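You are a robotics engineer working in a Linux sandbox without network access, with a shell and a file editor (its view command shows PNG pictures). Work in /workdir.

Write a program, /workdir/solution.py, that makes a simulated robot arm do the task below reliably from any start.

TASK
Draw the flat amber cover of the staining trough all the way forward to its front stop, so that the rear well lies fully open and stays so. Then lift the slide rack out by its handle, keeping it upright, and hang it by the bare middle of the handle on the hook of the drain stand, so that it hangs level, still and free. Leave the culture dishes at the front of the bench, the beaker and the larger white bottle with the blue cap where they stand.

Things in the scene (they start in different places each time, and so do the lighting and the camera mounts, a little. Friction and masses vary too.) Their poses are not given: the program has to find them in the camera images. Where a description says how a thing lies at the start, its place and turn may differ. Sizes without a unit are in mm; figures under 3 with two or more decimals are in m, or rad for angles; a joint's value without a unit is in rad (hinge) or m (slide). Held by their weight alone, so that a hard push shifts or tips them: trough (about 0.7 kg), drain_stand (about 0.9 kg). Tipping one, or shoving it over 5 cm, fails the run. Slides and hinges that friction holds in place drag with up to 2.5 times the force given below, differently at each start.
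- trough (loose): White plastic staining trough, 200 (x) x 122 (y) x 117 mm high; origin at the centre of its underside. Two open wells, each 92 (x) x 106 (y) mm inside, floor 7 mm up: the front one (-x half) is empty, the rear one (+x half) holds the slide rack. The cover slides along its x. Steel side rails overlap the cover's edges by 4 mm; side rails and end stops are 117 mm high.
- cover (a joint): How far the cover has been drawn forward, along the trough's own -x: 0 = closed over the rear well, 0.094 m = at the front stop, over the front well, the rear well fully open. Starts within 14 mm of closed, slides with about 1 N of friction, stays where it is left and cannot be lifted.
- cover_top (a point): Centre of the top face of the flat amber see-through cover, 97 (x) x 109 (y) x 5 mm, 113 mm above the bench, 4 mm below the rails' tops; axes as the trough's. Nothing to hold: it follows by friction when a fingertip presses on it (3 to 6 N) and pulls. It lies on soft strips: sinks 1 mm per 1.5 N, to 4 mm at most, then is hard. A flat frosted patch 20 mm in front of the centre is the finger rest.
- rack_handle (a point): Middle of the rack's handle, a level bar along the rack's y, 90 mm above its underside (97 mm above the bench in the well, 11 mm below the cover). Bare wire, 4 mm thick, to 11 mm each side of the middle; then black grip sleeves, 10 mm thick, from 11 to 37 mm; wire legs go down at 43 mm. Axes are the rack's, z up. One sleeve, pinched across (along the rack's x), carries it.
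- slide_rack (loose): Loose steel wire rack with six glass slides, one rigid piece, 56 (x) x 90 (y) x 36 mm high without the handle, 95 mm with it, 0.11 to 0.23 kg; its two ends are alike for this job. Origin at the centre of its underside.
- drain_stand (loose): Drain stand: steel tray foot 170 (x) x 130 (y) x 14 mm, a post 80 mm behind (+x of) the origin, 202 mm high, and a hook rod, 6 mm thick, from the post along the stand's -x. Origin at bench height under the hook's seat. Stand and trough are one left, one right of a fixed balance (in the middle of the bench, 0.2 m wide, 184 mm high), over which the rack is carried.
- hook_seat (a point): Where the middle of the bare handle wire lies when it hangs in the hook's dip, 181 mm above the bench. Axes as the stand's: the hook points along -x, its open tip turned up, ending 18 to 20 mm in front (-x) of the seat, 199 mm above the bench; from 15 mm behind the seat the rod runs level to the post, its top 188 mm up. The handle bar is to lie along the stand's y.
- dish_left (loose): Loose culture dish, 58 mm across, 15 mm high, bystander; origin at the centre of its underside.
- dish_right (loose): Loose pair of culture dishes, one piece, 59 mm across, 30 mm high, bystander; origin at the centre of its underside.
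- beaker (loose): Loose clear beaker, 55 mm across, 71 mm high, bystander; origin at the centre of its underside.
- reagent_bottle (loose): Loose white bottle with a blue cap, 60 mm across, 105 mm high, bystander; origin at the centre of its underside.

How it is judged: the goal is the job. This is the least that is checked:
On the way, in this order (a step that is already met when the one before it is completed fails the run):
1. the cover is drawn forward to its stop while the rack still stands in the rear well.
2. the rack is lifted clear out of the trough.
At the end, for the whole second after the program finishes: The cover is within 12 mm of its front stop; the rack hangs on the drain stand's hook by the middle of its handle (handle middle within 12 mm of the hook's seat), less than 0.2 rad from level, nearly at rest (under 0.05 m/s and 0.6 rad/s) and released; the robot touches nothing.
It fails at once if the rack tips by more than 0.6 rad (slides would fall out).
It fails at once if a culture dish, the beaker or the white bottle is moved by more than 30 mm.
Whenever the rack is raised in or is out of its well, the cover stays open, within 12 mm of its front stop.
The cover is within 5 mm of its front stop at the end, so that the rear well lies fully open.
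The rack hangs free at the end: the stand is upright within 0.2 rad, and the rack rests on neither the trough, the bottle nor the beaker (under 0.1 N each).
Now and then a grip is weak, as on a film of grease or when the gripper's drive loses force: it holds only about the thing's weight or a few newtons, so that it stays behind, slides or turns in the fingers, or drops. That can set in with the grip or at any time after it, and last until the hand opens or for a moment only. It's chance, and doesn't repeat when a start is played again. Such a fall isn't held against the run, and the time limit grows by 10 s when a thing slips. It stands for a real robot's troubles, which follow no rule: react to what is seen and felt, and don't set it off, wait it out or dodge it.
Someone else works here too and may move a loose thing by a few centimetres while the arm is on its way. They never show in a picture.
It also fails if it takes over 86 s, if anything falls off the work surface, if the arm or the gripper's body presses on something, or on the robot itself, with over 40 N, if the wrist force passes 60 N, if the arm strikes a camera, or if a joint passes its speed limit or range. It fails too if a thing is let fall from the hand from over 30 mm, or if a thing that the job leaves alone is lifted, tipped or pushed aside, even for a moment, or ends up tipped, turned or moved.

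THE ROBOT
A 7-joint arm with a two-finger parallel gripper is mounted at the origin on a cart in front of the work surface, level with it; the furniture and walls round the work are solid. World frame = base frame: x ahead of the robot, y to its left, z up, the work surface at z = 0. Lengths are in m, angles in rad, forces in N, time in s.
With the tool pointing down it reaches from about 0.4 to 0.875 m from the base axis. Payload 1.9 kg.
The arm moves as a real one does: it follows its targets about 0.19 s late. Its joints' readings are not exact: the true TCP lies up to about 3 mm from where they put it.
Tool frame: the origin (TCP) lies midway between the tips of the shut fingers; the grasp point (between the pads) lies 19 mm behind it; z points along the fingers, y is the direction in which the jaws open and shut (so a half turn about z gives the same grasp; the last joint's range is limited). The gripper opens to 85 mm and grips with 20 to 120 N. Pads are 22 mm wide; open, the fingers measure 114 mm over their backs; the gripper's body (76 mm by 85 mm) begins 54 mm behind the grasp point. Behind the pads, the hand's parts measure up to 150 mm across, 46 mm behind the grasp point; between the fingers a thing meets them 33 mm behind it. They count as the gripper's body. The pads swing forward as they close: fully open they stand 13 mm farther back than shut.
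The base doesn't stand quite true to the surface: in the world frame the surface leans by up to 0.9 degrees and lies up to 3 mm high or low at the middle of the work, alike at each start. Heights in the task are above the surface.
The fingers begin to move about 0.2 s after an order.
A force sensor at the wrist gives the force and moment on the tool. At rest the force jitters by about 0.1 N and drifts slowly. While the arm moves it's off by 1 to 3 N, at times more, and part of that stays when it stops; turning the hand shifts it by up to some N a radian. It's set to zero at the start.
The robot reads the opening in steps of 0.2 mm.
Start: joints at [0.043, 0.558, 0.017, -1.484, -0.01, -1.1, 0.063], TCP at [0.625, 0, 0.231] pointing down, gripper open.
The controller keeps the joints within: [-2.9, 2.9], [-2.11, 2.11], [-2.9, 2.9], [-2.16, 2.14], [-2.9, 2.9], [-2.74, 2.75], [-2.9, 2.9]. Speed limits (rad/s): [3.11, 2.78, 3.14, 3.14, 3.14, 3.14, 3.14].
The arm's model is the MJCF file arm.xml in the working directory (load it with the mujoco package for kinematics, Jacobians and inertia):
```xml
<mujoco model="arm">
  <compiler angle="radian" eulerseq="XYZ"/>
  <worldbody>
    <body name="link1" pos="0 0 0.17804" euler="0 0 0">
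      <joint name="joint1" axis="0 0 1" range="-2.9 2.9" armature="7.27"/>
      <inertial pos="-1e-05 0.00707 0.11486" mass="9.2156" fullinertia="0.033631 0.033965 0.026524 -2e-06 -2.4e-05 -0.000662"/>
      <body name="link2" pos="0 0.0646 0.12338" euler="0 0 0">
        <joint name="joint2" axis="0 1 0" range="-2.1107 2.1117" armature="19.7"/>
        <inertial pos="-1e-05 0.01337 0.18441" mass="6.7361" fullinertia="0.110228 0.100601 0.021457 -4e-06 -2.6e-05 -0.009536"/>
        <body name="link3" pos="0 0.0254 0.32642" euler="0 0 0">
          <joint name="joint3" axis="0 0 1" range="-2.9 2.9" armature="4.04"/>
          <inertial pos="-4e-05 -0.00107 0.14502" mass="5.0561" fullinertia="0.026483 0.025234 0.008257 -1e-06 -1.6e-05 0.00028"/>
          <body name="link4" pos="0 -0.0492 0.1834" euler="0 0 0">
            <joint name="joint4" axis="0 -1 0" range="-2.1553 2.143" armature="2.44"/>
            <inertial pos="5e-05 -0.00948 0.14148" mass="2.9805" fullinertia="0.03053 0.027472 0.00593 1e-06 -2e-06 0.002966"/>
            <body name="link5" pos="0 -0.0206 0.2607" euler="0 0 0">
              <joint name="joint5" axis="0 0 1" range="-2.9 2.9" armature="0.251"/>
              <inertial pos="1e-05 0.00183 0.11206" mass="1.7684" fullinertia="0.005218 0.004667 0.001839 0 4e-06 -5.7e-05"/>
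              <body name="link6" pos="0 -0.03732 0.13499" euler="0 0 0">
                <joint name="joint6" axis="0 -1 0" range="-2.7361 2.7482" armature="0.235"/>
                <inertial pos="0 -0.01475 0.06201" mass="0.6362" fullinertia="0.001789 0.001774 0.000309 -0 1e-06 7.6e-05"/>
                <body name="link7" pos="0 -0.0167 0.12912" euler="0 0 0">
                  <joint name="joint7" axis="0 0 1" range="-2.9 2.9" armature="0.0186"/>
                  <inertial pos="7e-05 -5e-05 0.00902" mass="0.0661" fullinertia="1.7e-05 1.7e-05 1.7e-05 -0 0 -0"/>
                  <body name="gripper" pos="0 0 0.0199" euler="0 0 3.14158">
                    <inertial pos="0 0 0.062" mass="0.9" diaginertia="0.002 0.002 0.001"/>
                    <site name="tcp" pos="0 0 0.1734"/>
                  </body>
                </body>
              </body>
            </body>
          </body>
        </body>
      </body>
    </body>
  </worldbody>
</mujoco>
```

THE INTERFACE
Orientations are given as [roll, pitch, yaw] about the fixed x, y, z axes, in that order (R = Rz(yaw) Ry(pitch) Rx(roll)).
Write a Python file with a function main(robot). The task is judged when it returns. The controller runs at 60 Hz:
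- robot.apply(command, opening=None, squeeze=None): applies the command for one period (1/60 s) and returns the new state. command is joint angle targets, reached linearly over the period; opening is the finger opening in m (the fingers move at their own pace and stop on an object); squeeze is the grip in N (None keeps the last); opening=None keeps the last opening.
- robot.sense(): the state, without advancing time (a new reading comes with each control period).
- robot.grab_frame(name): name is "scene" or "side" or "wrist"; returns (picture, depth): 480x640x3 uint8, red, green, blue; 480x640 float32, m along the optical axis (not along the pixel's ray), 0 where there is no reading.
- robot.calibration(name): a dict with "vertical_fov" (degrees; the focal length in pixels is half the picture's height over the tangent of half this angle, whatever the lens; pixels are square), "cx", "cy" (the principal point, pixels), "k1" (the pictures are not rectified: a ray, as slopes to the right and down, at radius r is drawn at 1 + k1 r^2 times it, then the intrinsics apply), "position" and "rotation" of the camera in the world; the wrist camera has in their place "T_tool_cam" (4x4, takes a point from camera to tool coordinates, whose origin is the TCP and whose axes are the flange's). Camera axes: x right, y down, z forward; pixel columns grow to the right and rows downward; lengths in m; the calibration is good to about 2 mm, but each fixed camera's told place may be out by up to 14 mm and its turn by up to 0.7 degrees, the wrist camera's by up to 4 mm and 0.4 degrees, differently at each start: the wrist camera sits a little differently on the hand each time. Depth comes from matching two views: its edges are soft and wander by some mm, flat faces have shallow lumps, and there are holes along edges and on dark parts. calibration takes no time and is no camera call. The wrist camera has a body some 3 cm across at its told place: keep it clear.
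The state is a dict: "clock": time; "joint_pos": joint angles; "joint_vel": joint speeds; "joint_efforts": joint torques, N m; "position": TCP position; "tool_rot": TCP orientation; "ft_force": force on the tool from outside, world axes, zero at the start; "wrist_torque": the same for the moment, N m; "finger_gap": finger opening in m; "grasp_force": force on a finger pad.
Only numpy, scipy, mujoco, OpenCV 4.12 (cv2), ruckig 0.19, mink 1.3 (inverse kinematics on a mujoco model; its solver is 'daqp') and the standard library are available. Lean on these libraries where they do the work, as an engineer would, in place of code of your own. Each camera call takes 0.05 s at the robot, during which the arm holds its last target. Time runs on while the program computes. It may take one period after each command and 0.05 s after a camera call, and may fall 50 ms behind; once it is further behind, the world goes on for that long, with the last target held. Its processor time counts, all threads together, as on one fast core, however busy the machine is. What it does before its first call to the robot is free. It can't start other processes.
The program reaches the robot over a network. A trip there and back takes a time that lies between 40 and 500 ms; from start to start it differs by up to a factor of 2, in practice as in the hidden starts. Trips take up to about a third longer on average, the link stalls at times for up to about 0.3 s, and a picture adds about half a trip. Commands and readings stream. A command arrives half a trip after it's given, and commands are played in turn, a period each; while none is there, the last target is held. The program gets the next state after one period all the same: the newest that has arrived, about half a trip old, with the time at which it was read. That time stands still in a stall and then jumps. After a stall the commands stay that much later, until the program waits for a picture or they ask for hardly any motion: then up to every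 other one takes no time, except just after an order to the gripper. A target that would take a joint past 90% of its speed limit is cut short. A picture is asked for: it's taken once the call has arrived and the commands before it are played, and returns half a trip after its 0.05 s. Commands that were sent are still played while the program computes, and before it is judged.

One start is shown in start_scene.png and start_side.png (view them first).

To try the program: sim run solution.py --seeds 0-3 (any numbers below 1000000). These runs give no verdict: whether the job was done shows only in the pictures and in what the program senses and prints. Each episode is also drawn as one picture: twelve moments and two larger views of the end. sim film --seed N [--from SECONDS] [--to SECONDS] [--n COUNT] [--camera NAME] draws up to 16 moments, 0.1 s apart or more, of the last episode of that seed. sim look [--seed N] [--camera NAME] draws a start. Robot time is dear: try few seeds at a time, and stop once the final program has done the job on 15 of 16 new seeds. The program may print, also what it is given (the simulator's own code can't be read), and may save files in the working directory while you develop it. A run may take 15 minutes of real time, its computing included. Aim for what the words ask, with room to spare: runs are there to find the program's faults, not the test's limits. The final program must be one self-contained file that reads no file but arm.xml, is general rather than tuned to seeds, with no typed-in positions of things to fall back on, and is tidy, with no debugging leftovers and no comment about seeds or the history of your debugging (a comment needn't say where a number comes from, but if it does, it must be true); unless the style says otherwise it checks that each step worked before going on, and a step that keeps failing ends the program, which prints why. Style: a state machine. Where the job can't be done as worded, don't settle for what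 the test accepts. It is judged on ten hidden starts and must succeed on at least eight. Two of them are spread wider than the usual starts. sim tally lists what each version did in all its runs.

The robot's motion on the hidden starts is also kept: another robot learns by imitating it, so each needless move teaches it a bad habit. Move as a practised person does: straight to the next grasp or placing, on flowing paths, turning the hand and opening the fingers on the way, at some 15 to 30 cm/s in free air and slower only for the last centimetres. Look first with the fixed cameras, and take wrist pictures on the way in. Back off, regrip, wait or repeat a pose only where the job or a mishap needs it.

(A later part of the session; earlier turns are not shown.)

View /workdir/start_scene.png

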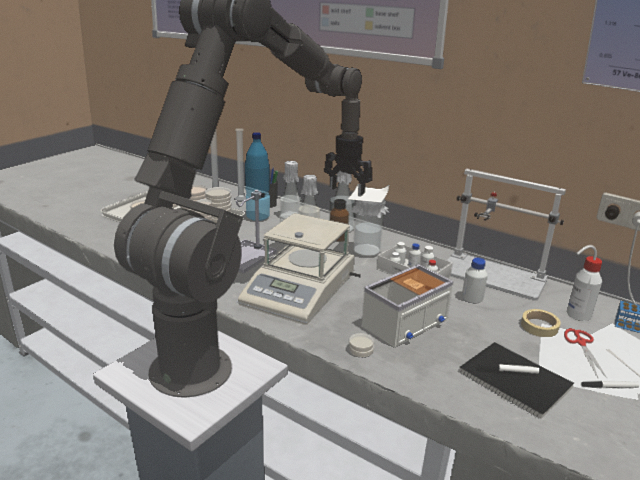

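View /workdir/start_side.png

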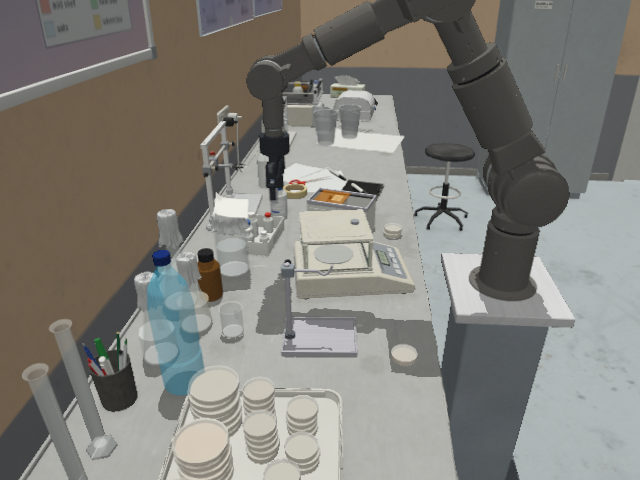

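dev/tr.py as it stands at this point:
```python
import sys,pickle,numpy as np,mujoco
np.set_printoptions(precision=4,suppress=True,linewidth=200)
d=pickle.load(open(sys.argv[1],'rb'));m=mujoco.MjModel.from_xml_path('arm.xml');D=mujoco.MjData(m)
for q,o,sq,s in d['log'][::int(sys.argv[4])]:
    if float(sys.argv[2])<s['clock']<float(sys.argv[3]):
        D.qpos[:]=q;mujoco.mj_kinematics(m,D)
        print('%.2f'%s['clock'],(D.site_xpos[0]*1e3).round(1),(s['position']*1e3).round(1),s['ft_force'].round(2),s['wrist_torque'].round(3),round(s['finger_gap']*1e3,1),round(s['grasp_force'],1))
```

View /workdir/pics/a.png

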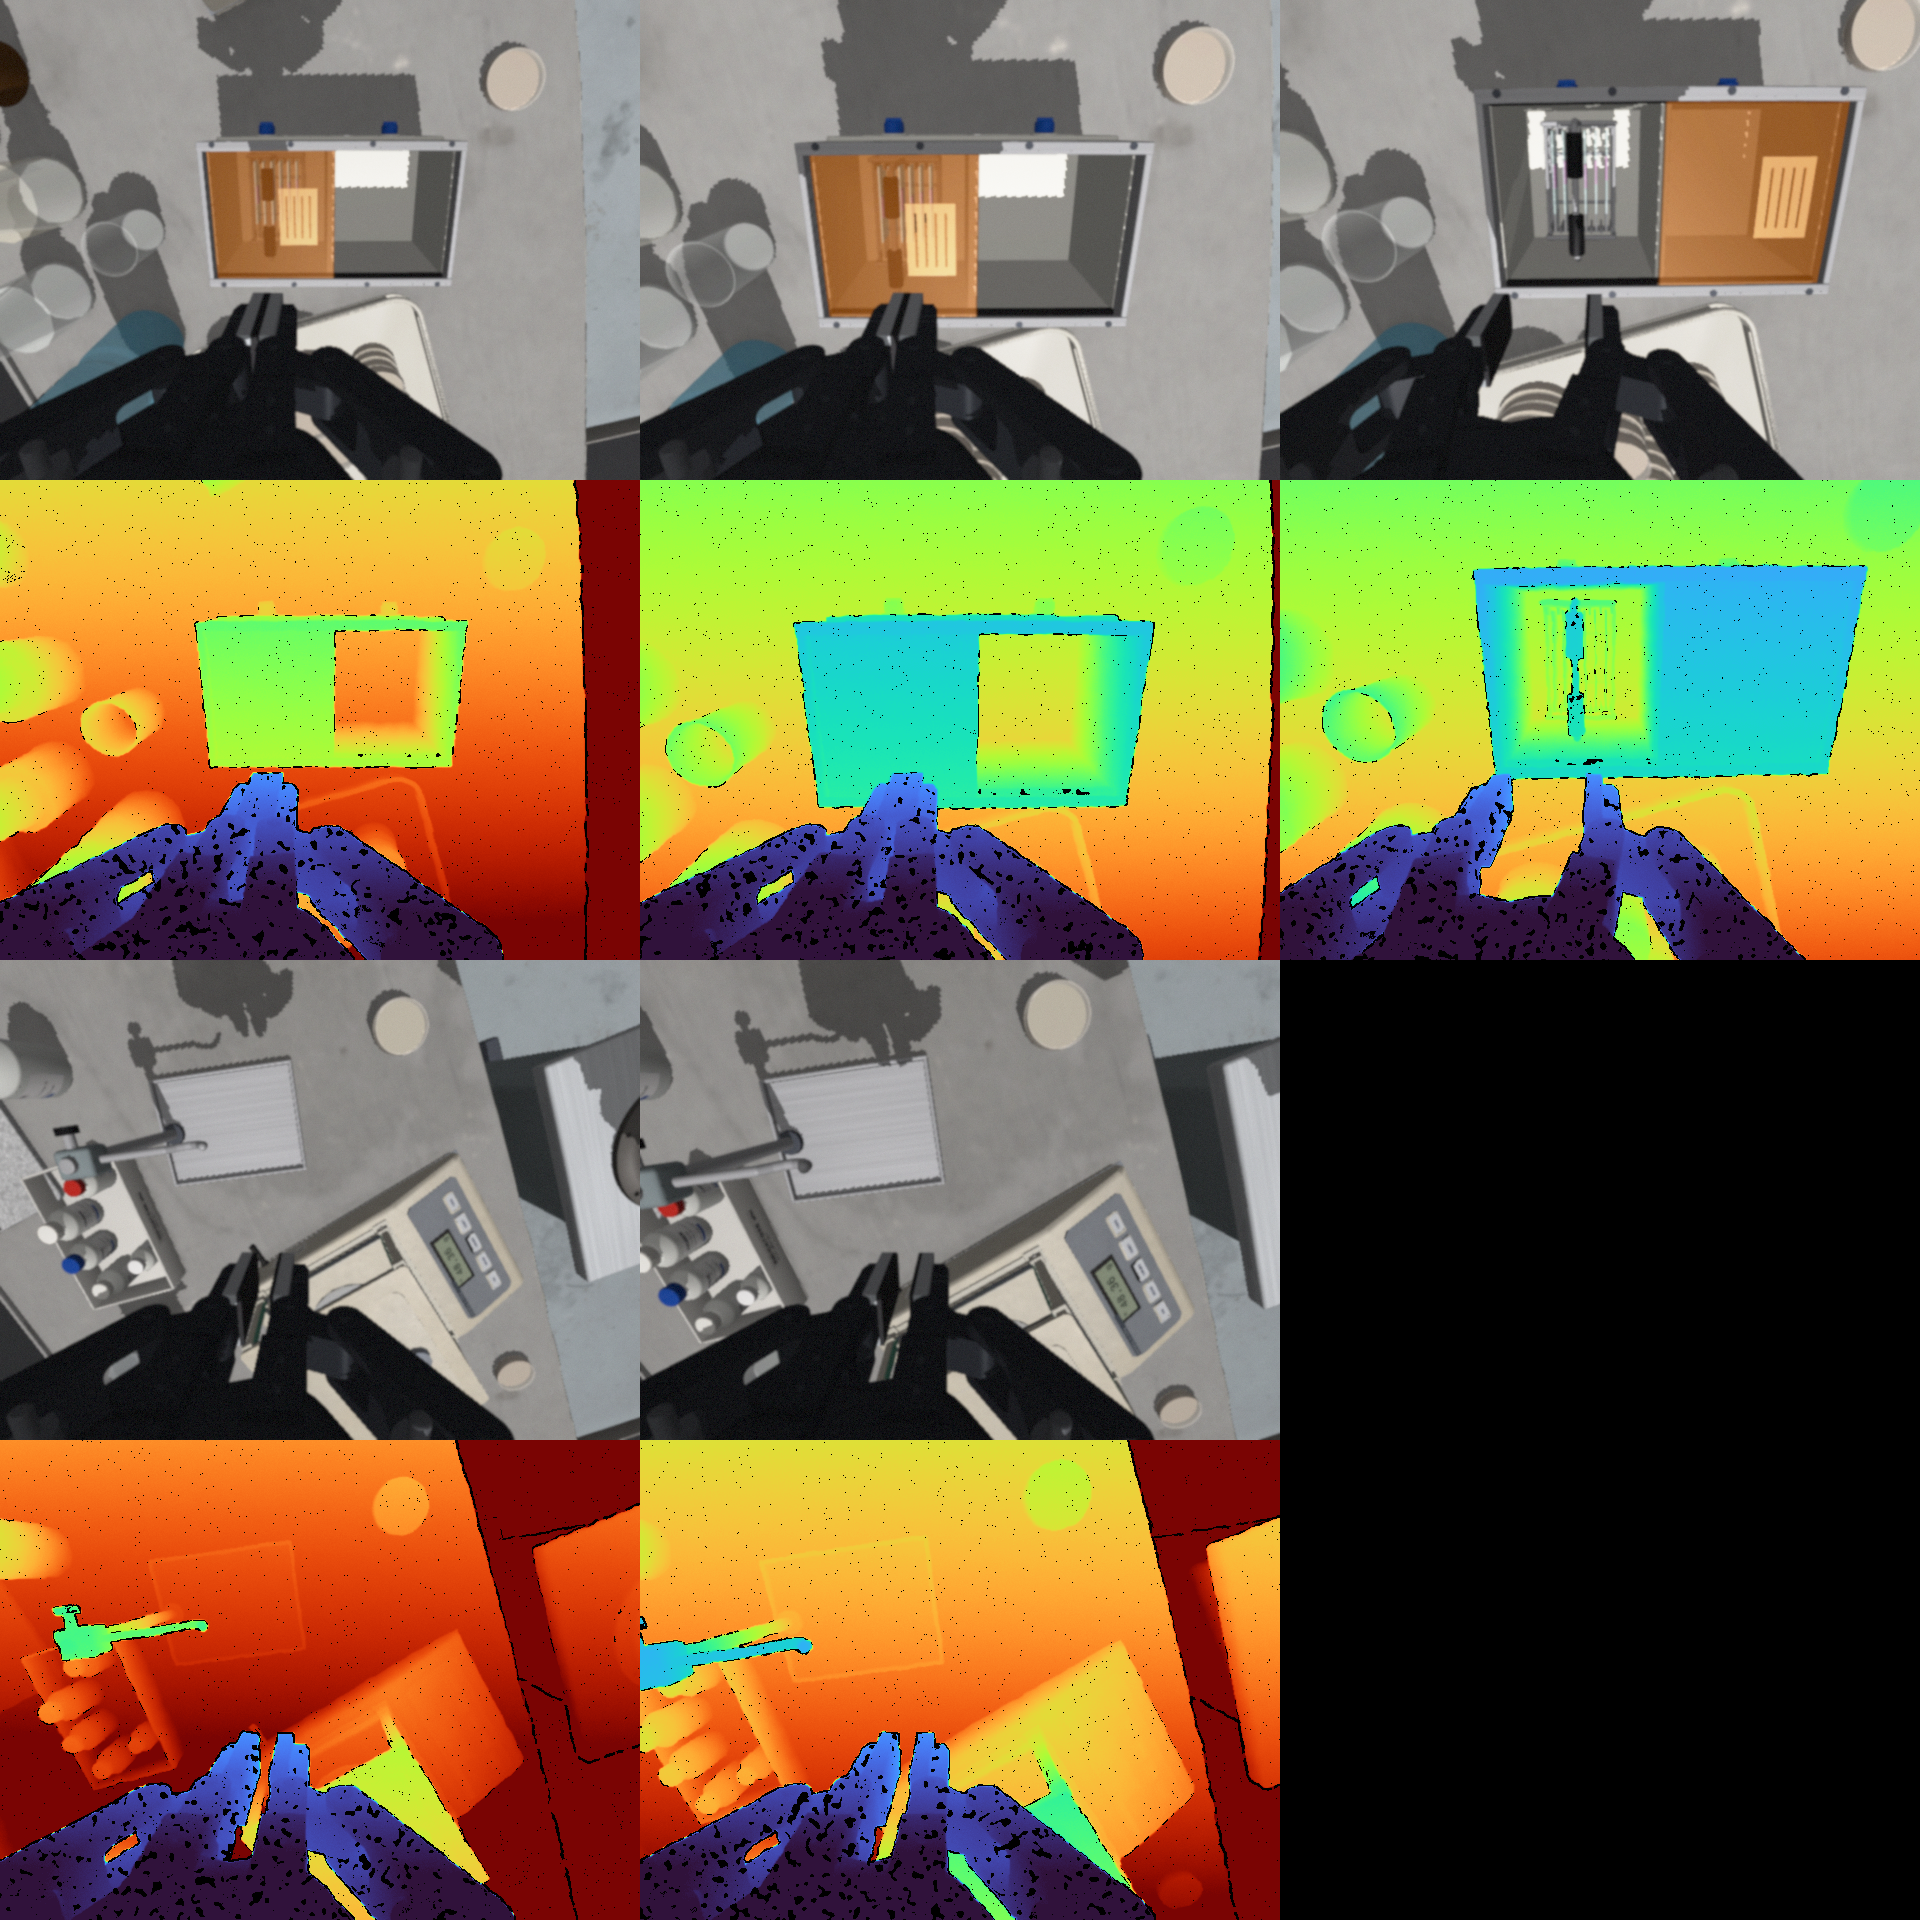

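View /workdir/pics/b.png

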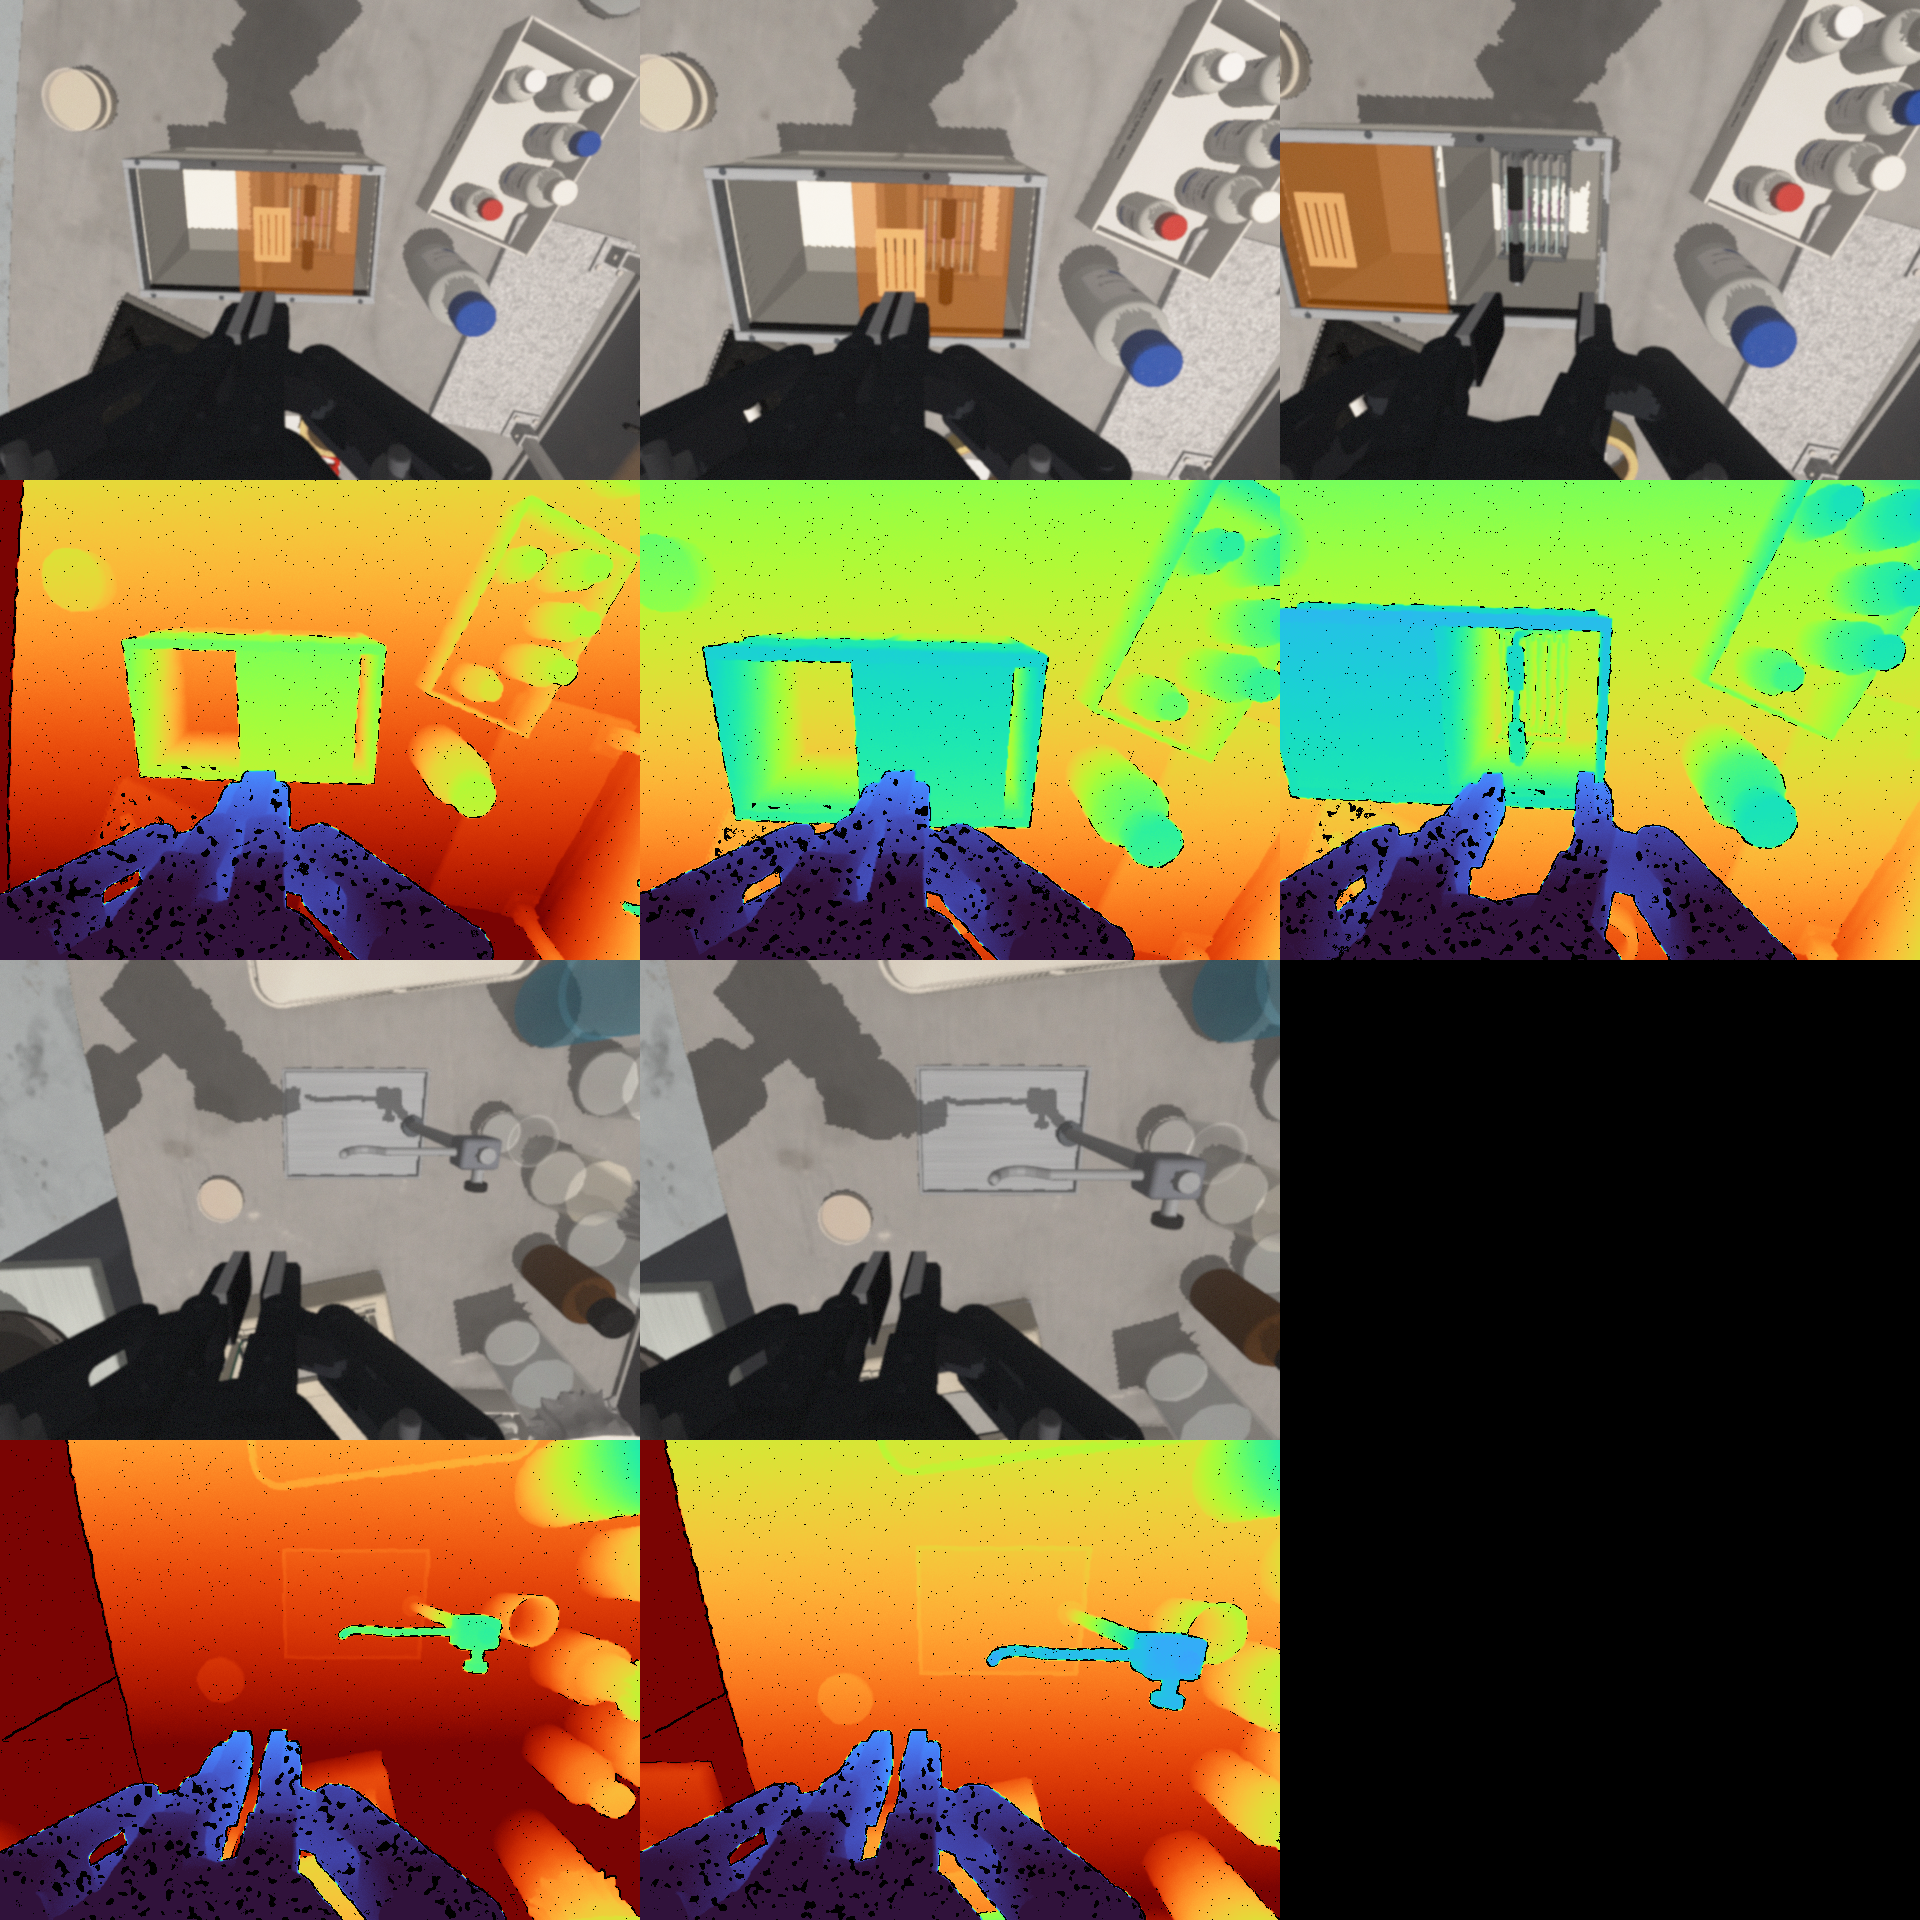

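```bash
cd /workdir; cat > dev/plot.py <<'E'
import cv2,numpy as np
COL=[(255,0,0),(0,150,0),(0,0,255),(200,0,200),(0,170,220),(200,200,0),(0,0,0)]
def plot(t,panels,name='pics/p.png',W=1700,H=220):
    ims=[]
    for title,Y in panels:
        Y=np.asarray(Y).reshape(len(t),-1);im=np.full((H,W,3),255,np.uint8);lo,hi=Y.min(),Y.max()+1e-9
        X=60+(t-t[0])/(t[-1]-t[0])*(W-70)
        for s in np.arange(np.ceil(t[0]),t[-1],.5 if t[-1]-t[0]<12 else 1):
            x=int(np.interp(s,t,X));cv2.line(im,(x,0),(x,H),(225,)*3);cv2.putText(im,'%g'%s,(x,H-3),0,.4,(0,0,0))
        for v in np.linspace(lo,hi,7):
            y=int(H-15-(v-lo)/(hi-lo)*(H-30));cv2.line(im,(55,y),(W,y),(225,)*3);cv2.putText(im,'%.4g'%v,(0,y+4),0,.4,(0,0,0))
        for k in range(Y.shape[1]):cv2.polylines(im,[np.c_[X,H-15-(Y[:,k]-lo)/(hi-lo)*(H-30)].astype(np.int32)],False,COL[k],1,16)
        cv2.putText(im,title,(70,12),0,.5,(0,0,0));ims.append(im)
    cv2.imwrite(name,np.vstack(ims))
E
cat > dev/j.py <<'E'
import sys,pickle,numpy as np
from plot import plot
d=pickle.load(open(sys.argv[1],'rb'));L=d['log']
t=np.array([l[3]['clock'] for l in L]);qc=np.array([l[0] for l in L]);q=np.array([l[3]['joint_pos'] for l in L]);tau=np.array([l[3]['joint_efforts'] for l in L]);v=np.array([l[3]['joint_vel'] for l in L])
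k=(t>float(sys.argv[2]))&(t<float(sys.argv[3]))
lag=13
e=(np.roll(qc,lag,0)-q)*1e3
plot(t[k],[('q%d cmd(delayed), meas'%(j+1),np.c_[np.roll(qc,lag,0)[k,j],q[k,j]]) for j in(1,3)]+[('err mrad 1-4',e[k,:4]),('err 5-7',e[k,4:]),('tau-mean',tau[k,:4]-tau[k,:4].mean(0)),('F',np.array([l[3]['ft_force'] for l in L])[k])])
E
python dev/j.py data/run_223050109.pkl 2 13.2; python dev/tr.py data/run_223050886.pkl 7.5 12 6
```

View /workdir/pics/p.png

```text
7.53 [ 526.6 -316.6  112.4] [ 526.5 -316.7  116.5] [-0.48  2.1   0.06] [ 0.015  0.001 -0.008] 0.0 0.0
7.62 [ 526.6 -316.6  110.6] [ 526.5 -316.7  114.7] [-0.25  2.29 -0.1 ] [ 0.013  0.005 -0.005] 0.0 0.0
7.72 [ 526.6 -316.6  108.8] [ 526.5 -316.7  112.9] [0.38 2.09 0.34] [ 0.009  0.001 -0.001] 0.0 0.0
7.83 [ 526.6 -316.6  107. ] [ 526.5 -316.7  111.1] [-0.14  2.71  0.82] [ 0.019 -0.005  0.001] 0.0 0.0
7.92 [ 526.6 -316.6  105.2] [ 526.9 -316.1  109.2] [-0.36  1.41  0.72] [-0.034  0.039 -0.002] 0.0 0.1
8.03 [ 526.6 -316.6  104.4] [ 526.9 -316.1  107.5] [-0.16  3.91  3.28] [ 0.32   0.05  -0.018] -0.0 1.5
8.12 [ 526.6 -316.6  105.8] [ 526.9 -316.2  105.9] [0.3  4.48 5.47] [ 0.482  0.024 -0.003] 0.0 2.6
8.22 [ 526.6 -316.6  106.3] [ 526.9 -316.1  105.2] [-0.18  4.75  8.57] [ 0.531  0.05  -0.004] 0.0 4.1
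8.32 [ 526.6 -316.6  106.3] [ 526.9 -316.1  105.2] [-0.09  4.9   8.43] [ 0.531  0.059 -0.001] 0.0 4.1
8.43 [ 526.6 -316.6  106.3] [ 526.9 -316.1  105.2] [-0.18  4.72  8.36] [ 0.529  0.062 -0.001] 0.0 4.0
8.53 [ 526.6 -316.6  106.3] [ 526.9 -316.1  105.2] [-0.13  4.86  8.34] [ 0.527  0.064 -0.008] 0.0 4.0
8.62 [ 526.6 -316.6  106.3] [ 526.9 -316.1  105.2] [0.02 4.68 8.42] [ 0.529  0.062 -0.003] 0.0 4.0
8.72 [ 526.6 -316.6  106.3] [ 526.9 -316.1  105.2] [-0.06  4.9   8.38] [ 0.527  0.068 -0.008] 0.0 4.0
8.82 [ 526.6 -316.6  106.3] [ 526.9 -316.1  105.2] [-0.17  4.81  8.46] [ 0.534  0.059 -0.003] 0.0 4.0
8.93 [ 525.8 -316.8  106.3] [ 526.9 -316.1  105.2] [-0.24  4.83  8.44] [ 0.531  0.061 -0.002] 0.0 4.0
9.03 [ 521.4 -318.2  106.3] [ 526.9 -316.1  105.2] [-0.09  4.86  8.39] [0.528 0.058 0.   ] 0.0 4.0
9.12 [ 515.7 -320.   106.3] [ 526.3 -316.6  105. ] [ 1.53  4.39 12.88] [ 0.441 -0.331  0.002] 0.0 6.1
9.22 [ 510.  -321.7  106.3] [ 523.2 -317.5  104.3] [ 1.44  9.26 33.9 ] [ 1.369 -0.108  0.003] 0.0 16.8
9.32 [ 504.2 -323.5  106.3] [ 518.5 -318.8  104.4] [ 0.28  9.66 30.14] [ 1.444 -0.088  0.01 ] 0.0 14.9
9.43 [ 498.5 -325.3  106.3] [ 512.8 -320.3  104.4] [ 0.22 10.18 28.73] [ 1.53  -0.067 -0.002] 0.0 14.4
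9.53 [ 492.8 -327.1  106.3] [ 507.1 -322.1  104.4] [-0.05  9.55 28.62] [ 1.434 -0.072 -0.002] 0.0 14.4
9.62 [ 487.  -328.8  106.3] [ 501.5 -324.   104.4] [ 0.43  8.85 29.03] [ 1.41  -0.099  0.   ] 0.0 14.1
9.72 [ 481.3 -330.6  106.3] [ 495.7 -325.7  104.4] [ 0.85  8.94 28.3 ] [ 1.41  -0.095 -0.001] 0.0 14.1
9.82 [ 475.6 -332.4  106.3] [ 489.9 -327.5  104.4] [ 0.98  9.41 28.74] [ 1.399 -0.098  0.004] 0.0 14.1
9.93 [ 469.8 -334.2  106.3] [ 484.1 -329.3  104.4] [ 0.23  9.25 27.8 ] [ 1.387 -0.098  0.007] 0.0 14.0
10.03 [ 464.1 -335.9  106.3] [ 478.4 -331.1  104.4] [ 0.84  9.06 28.  ] [ 1.384 -0.096  0.006] 0.0 14.0
10.12 [ 458.4 -337.7  106.3] [ 472.6 -332.9  104.3] [ 1.03  9.04 28.5 ] [ 1.379 -0.107  0.013] 0.0 13.9
10.22 [ 452.6 -339.5  106.3] [ 466.8 -334.7  104.3] [ 0.95  8.83 28.  ] [ 1.359 -0.1    0.021] 0.0 13.8
10.32 [ 446.9 -341.2  106.3] [ 461.1 -336.5  104.3] [ 1.23  8.31 28.06] [ 1.36  -0.102  0.024] 0.0 13.8
10.43 [ 441.2 -343.   106.3] [ 455.3 -338.2  104.3] [ 0.59  8.89 27.86] [ 1.354 -0.102  0.025] 0.0 13.7
10.53 [ 435.9 -344.6  106.3] [ 449.5 -340.   104.3] [ 0.65  8.42 27.28] [ 1.344 -0.108  0.028] 0.0 13.6
10.62 [ 434.  -345.2  106.3] [ 445.3 -342.8  104.5] [ 6.64  3.82 19.72] [ 0.441 -1.052  0.045] 0.0 10.3
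10.72 [ 433.9 -345.3  106.3] [ 440.2 -344.5  104.5] [ 5.08  3.61 20.64] [ 0.352 -1.027  0.013] 0.0 10.4
10.82 [ 433.9 -345.3  106.3] [ 437.2 -345.5  104.5] [ 4.94  4.27 20.24] [ 0.336 -0.991  0.009] 0.0 10.0
10.93 [ 433.9 -345.3  106.3] [ 436.2 -345.8  104.5] [ 5.82  4.09 20.97] [ 0.393 -1.053  0.008] 0.0 10.4
11.03 [ 433.9 -345.3  106.3] [ 435.9 -345.9  104.4] [ 5.95  4.27 21.49] [ 0.41  -1.085  0.017] 0.0 10.7
11.12 [ 433.9 -345.3  106.3] [ 435.9 -345.9  104.4] [ 6.1   4.24 21.51] [ 0.397 -1.096  0.011] 0.0 10.8
11.22 [ 433.9 -345.3  106.3] [ 435.9 -345.9  104.4] [ 6.02  4.08 21.5 ] [ 0.392 -1.102  0.007] 0.0 10.8
11.32 [ 433.9 -345.3  106.4] [ 435.9 -345.9  104.4] [ 6.19  4.06 21.58] [ 0.38  -1.096  0.016] 0.0 10.8
11.43 [ 433.9 -345.3  109.1] [ 435.9 -345.9  104.4] [ 6.19  4.2  21.47] [ 0.384 -1.099  0.01 ] 0.0 10.8
11.53 [ 433.9 -345.3  118.1] [ 435.9 -345.9  104.6] [ 5.55  4.06 17.19] [ 0.408 -0.996  0.009] 0.0 8.7
11.62 [ 433.9 -345.3  130.9] [ 435.7 -345.9  105.9] [3.48 0.98 4.17] [-0.127 -0.601 -0.005] 0.0 2.3
11.72 [ 433.9 -345.3  142.7] [ 431.8 -343.7  111. ] [-0.16  1.33 -0.33] [ 0.015 -0.003 -0.008] 0.0 0.0
11.82 [ 433.9 -345.3  148.9] [ 428.5 -341.9  121.7] [-0.3   3.16 -0.16] [0.037 0.047 0.01 ] 0.0 0.0
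11.93 [ 433.9 -345.3  150. ] [ 430.9 -343.9  136. ] [0.68 2.08 1.36] [-0.    -0.009 -0.002] 0.0 0.0
```

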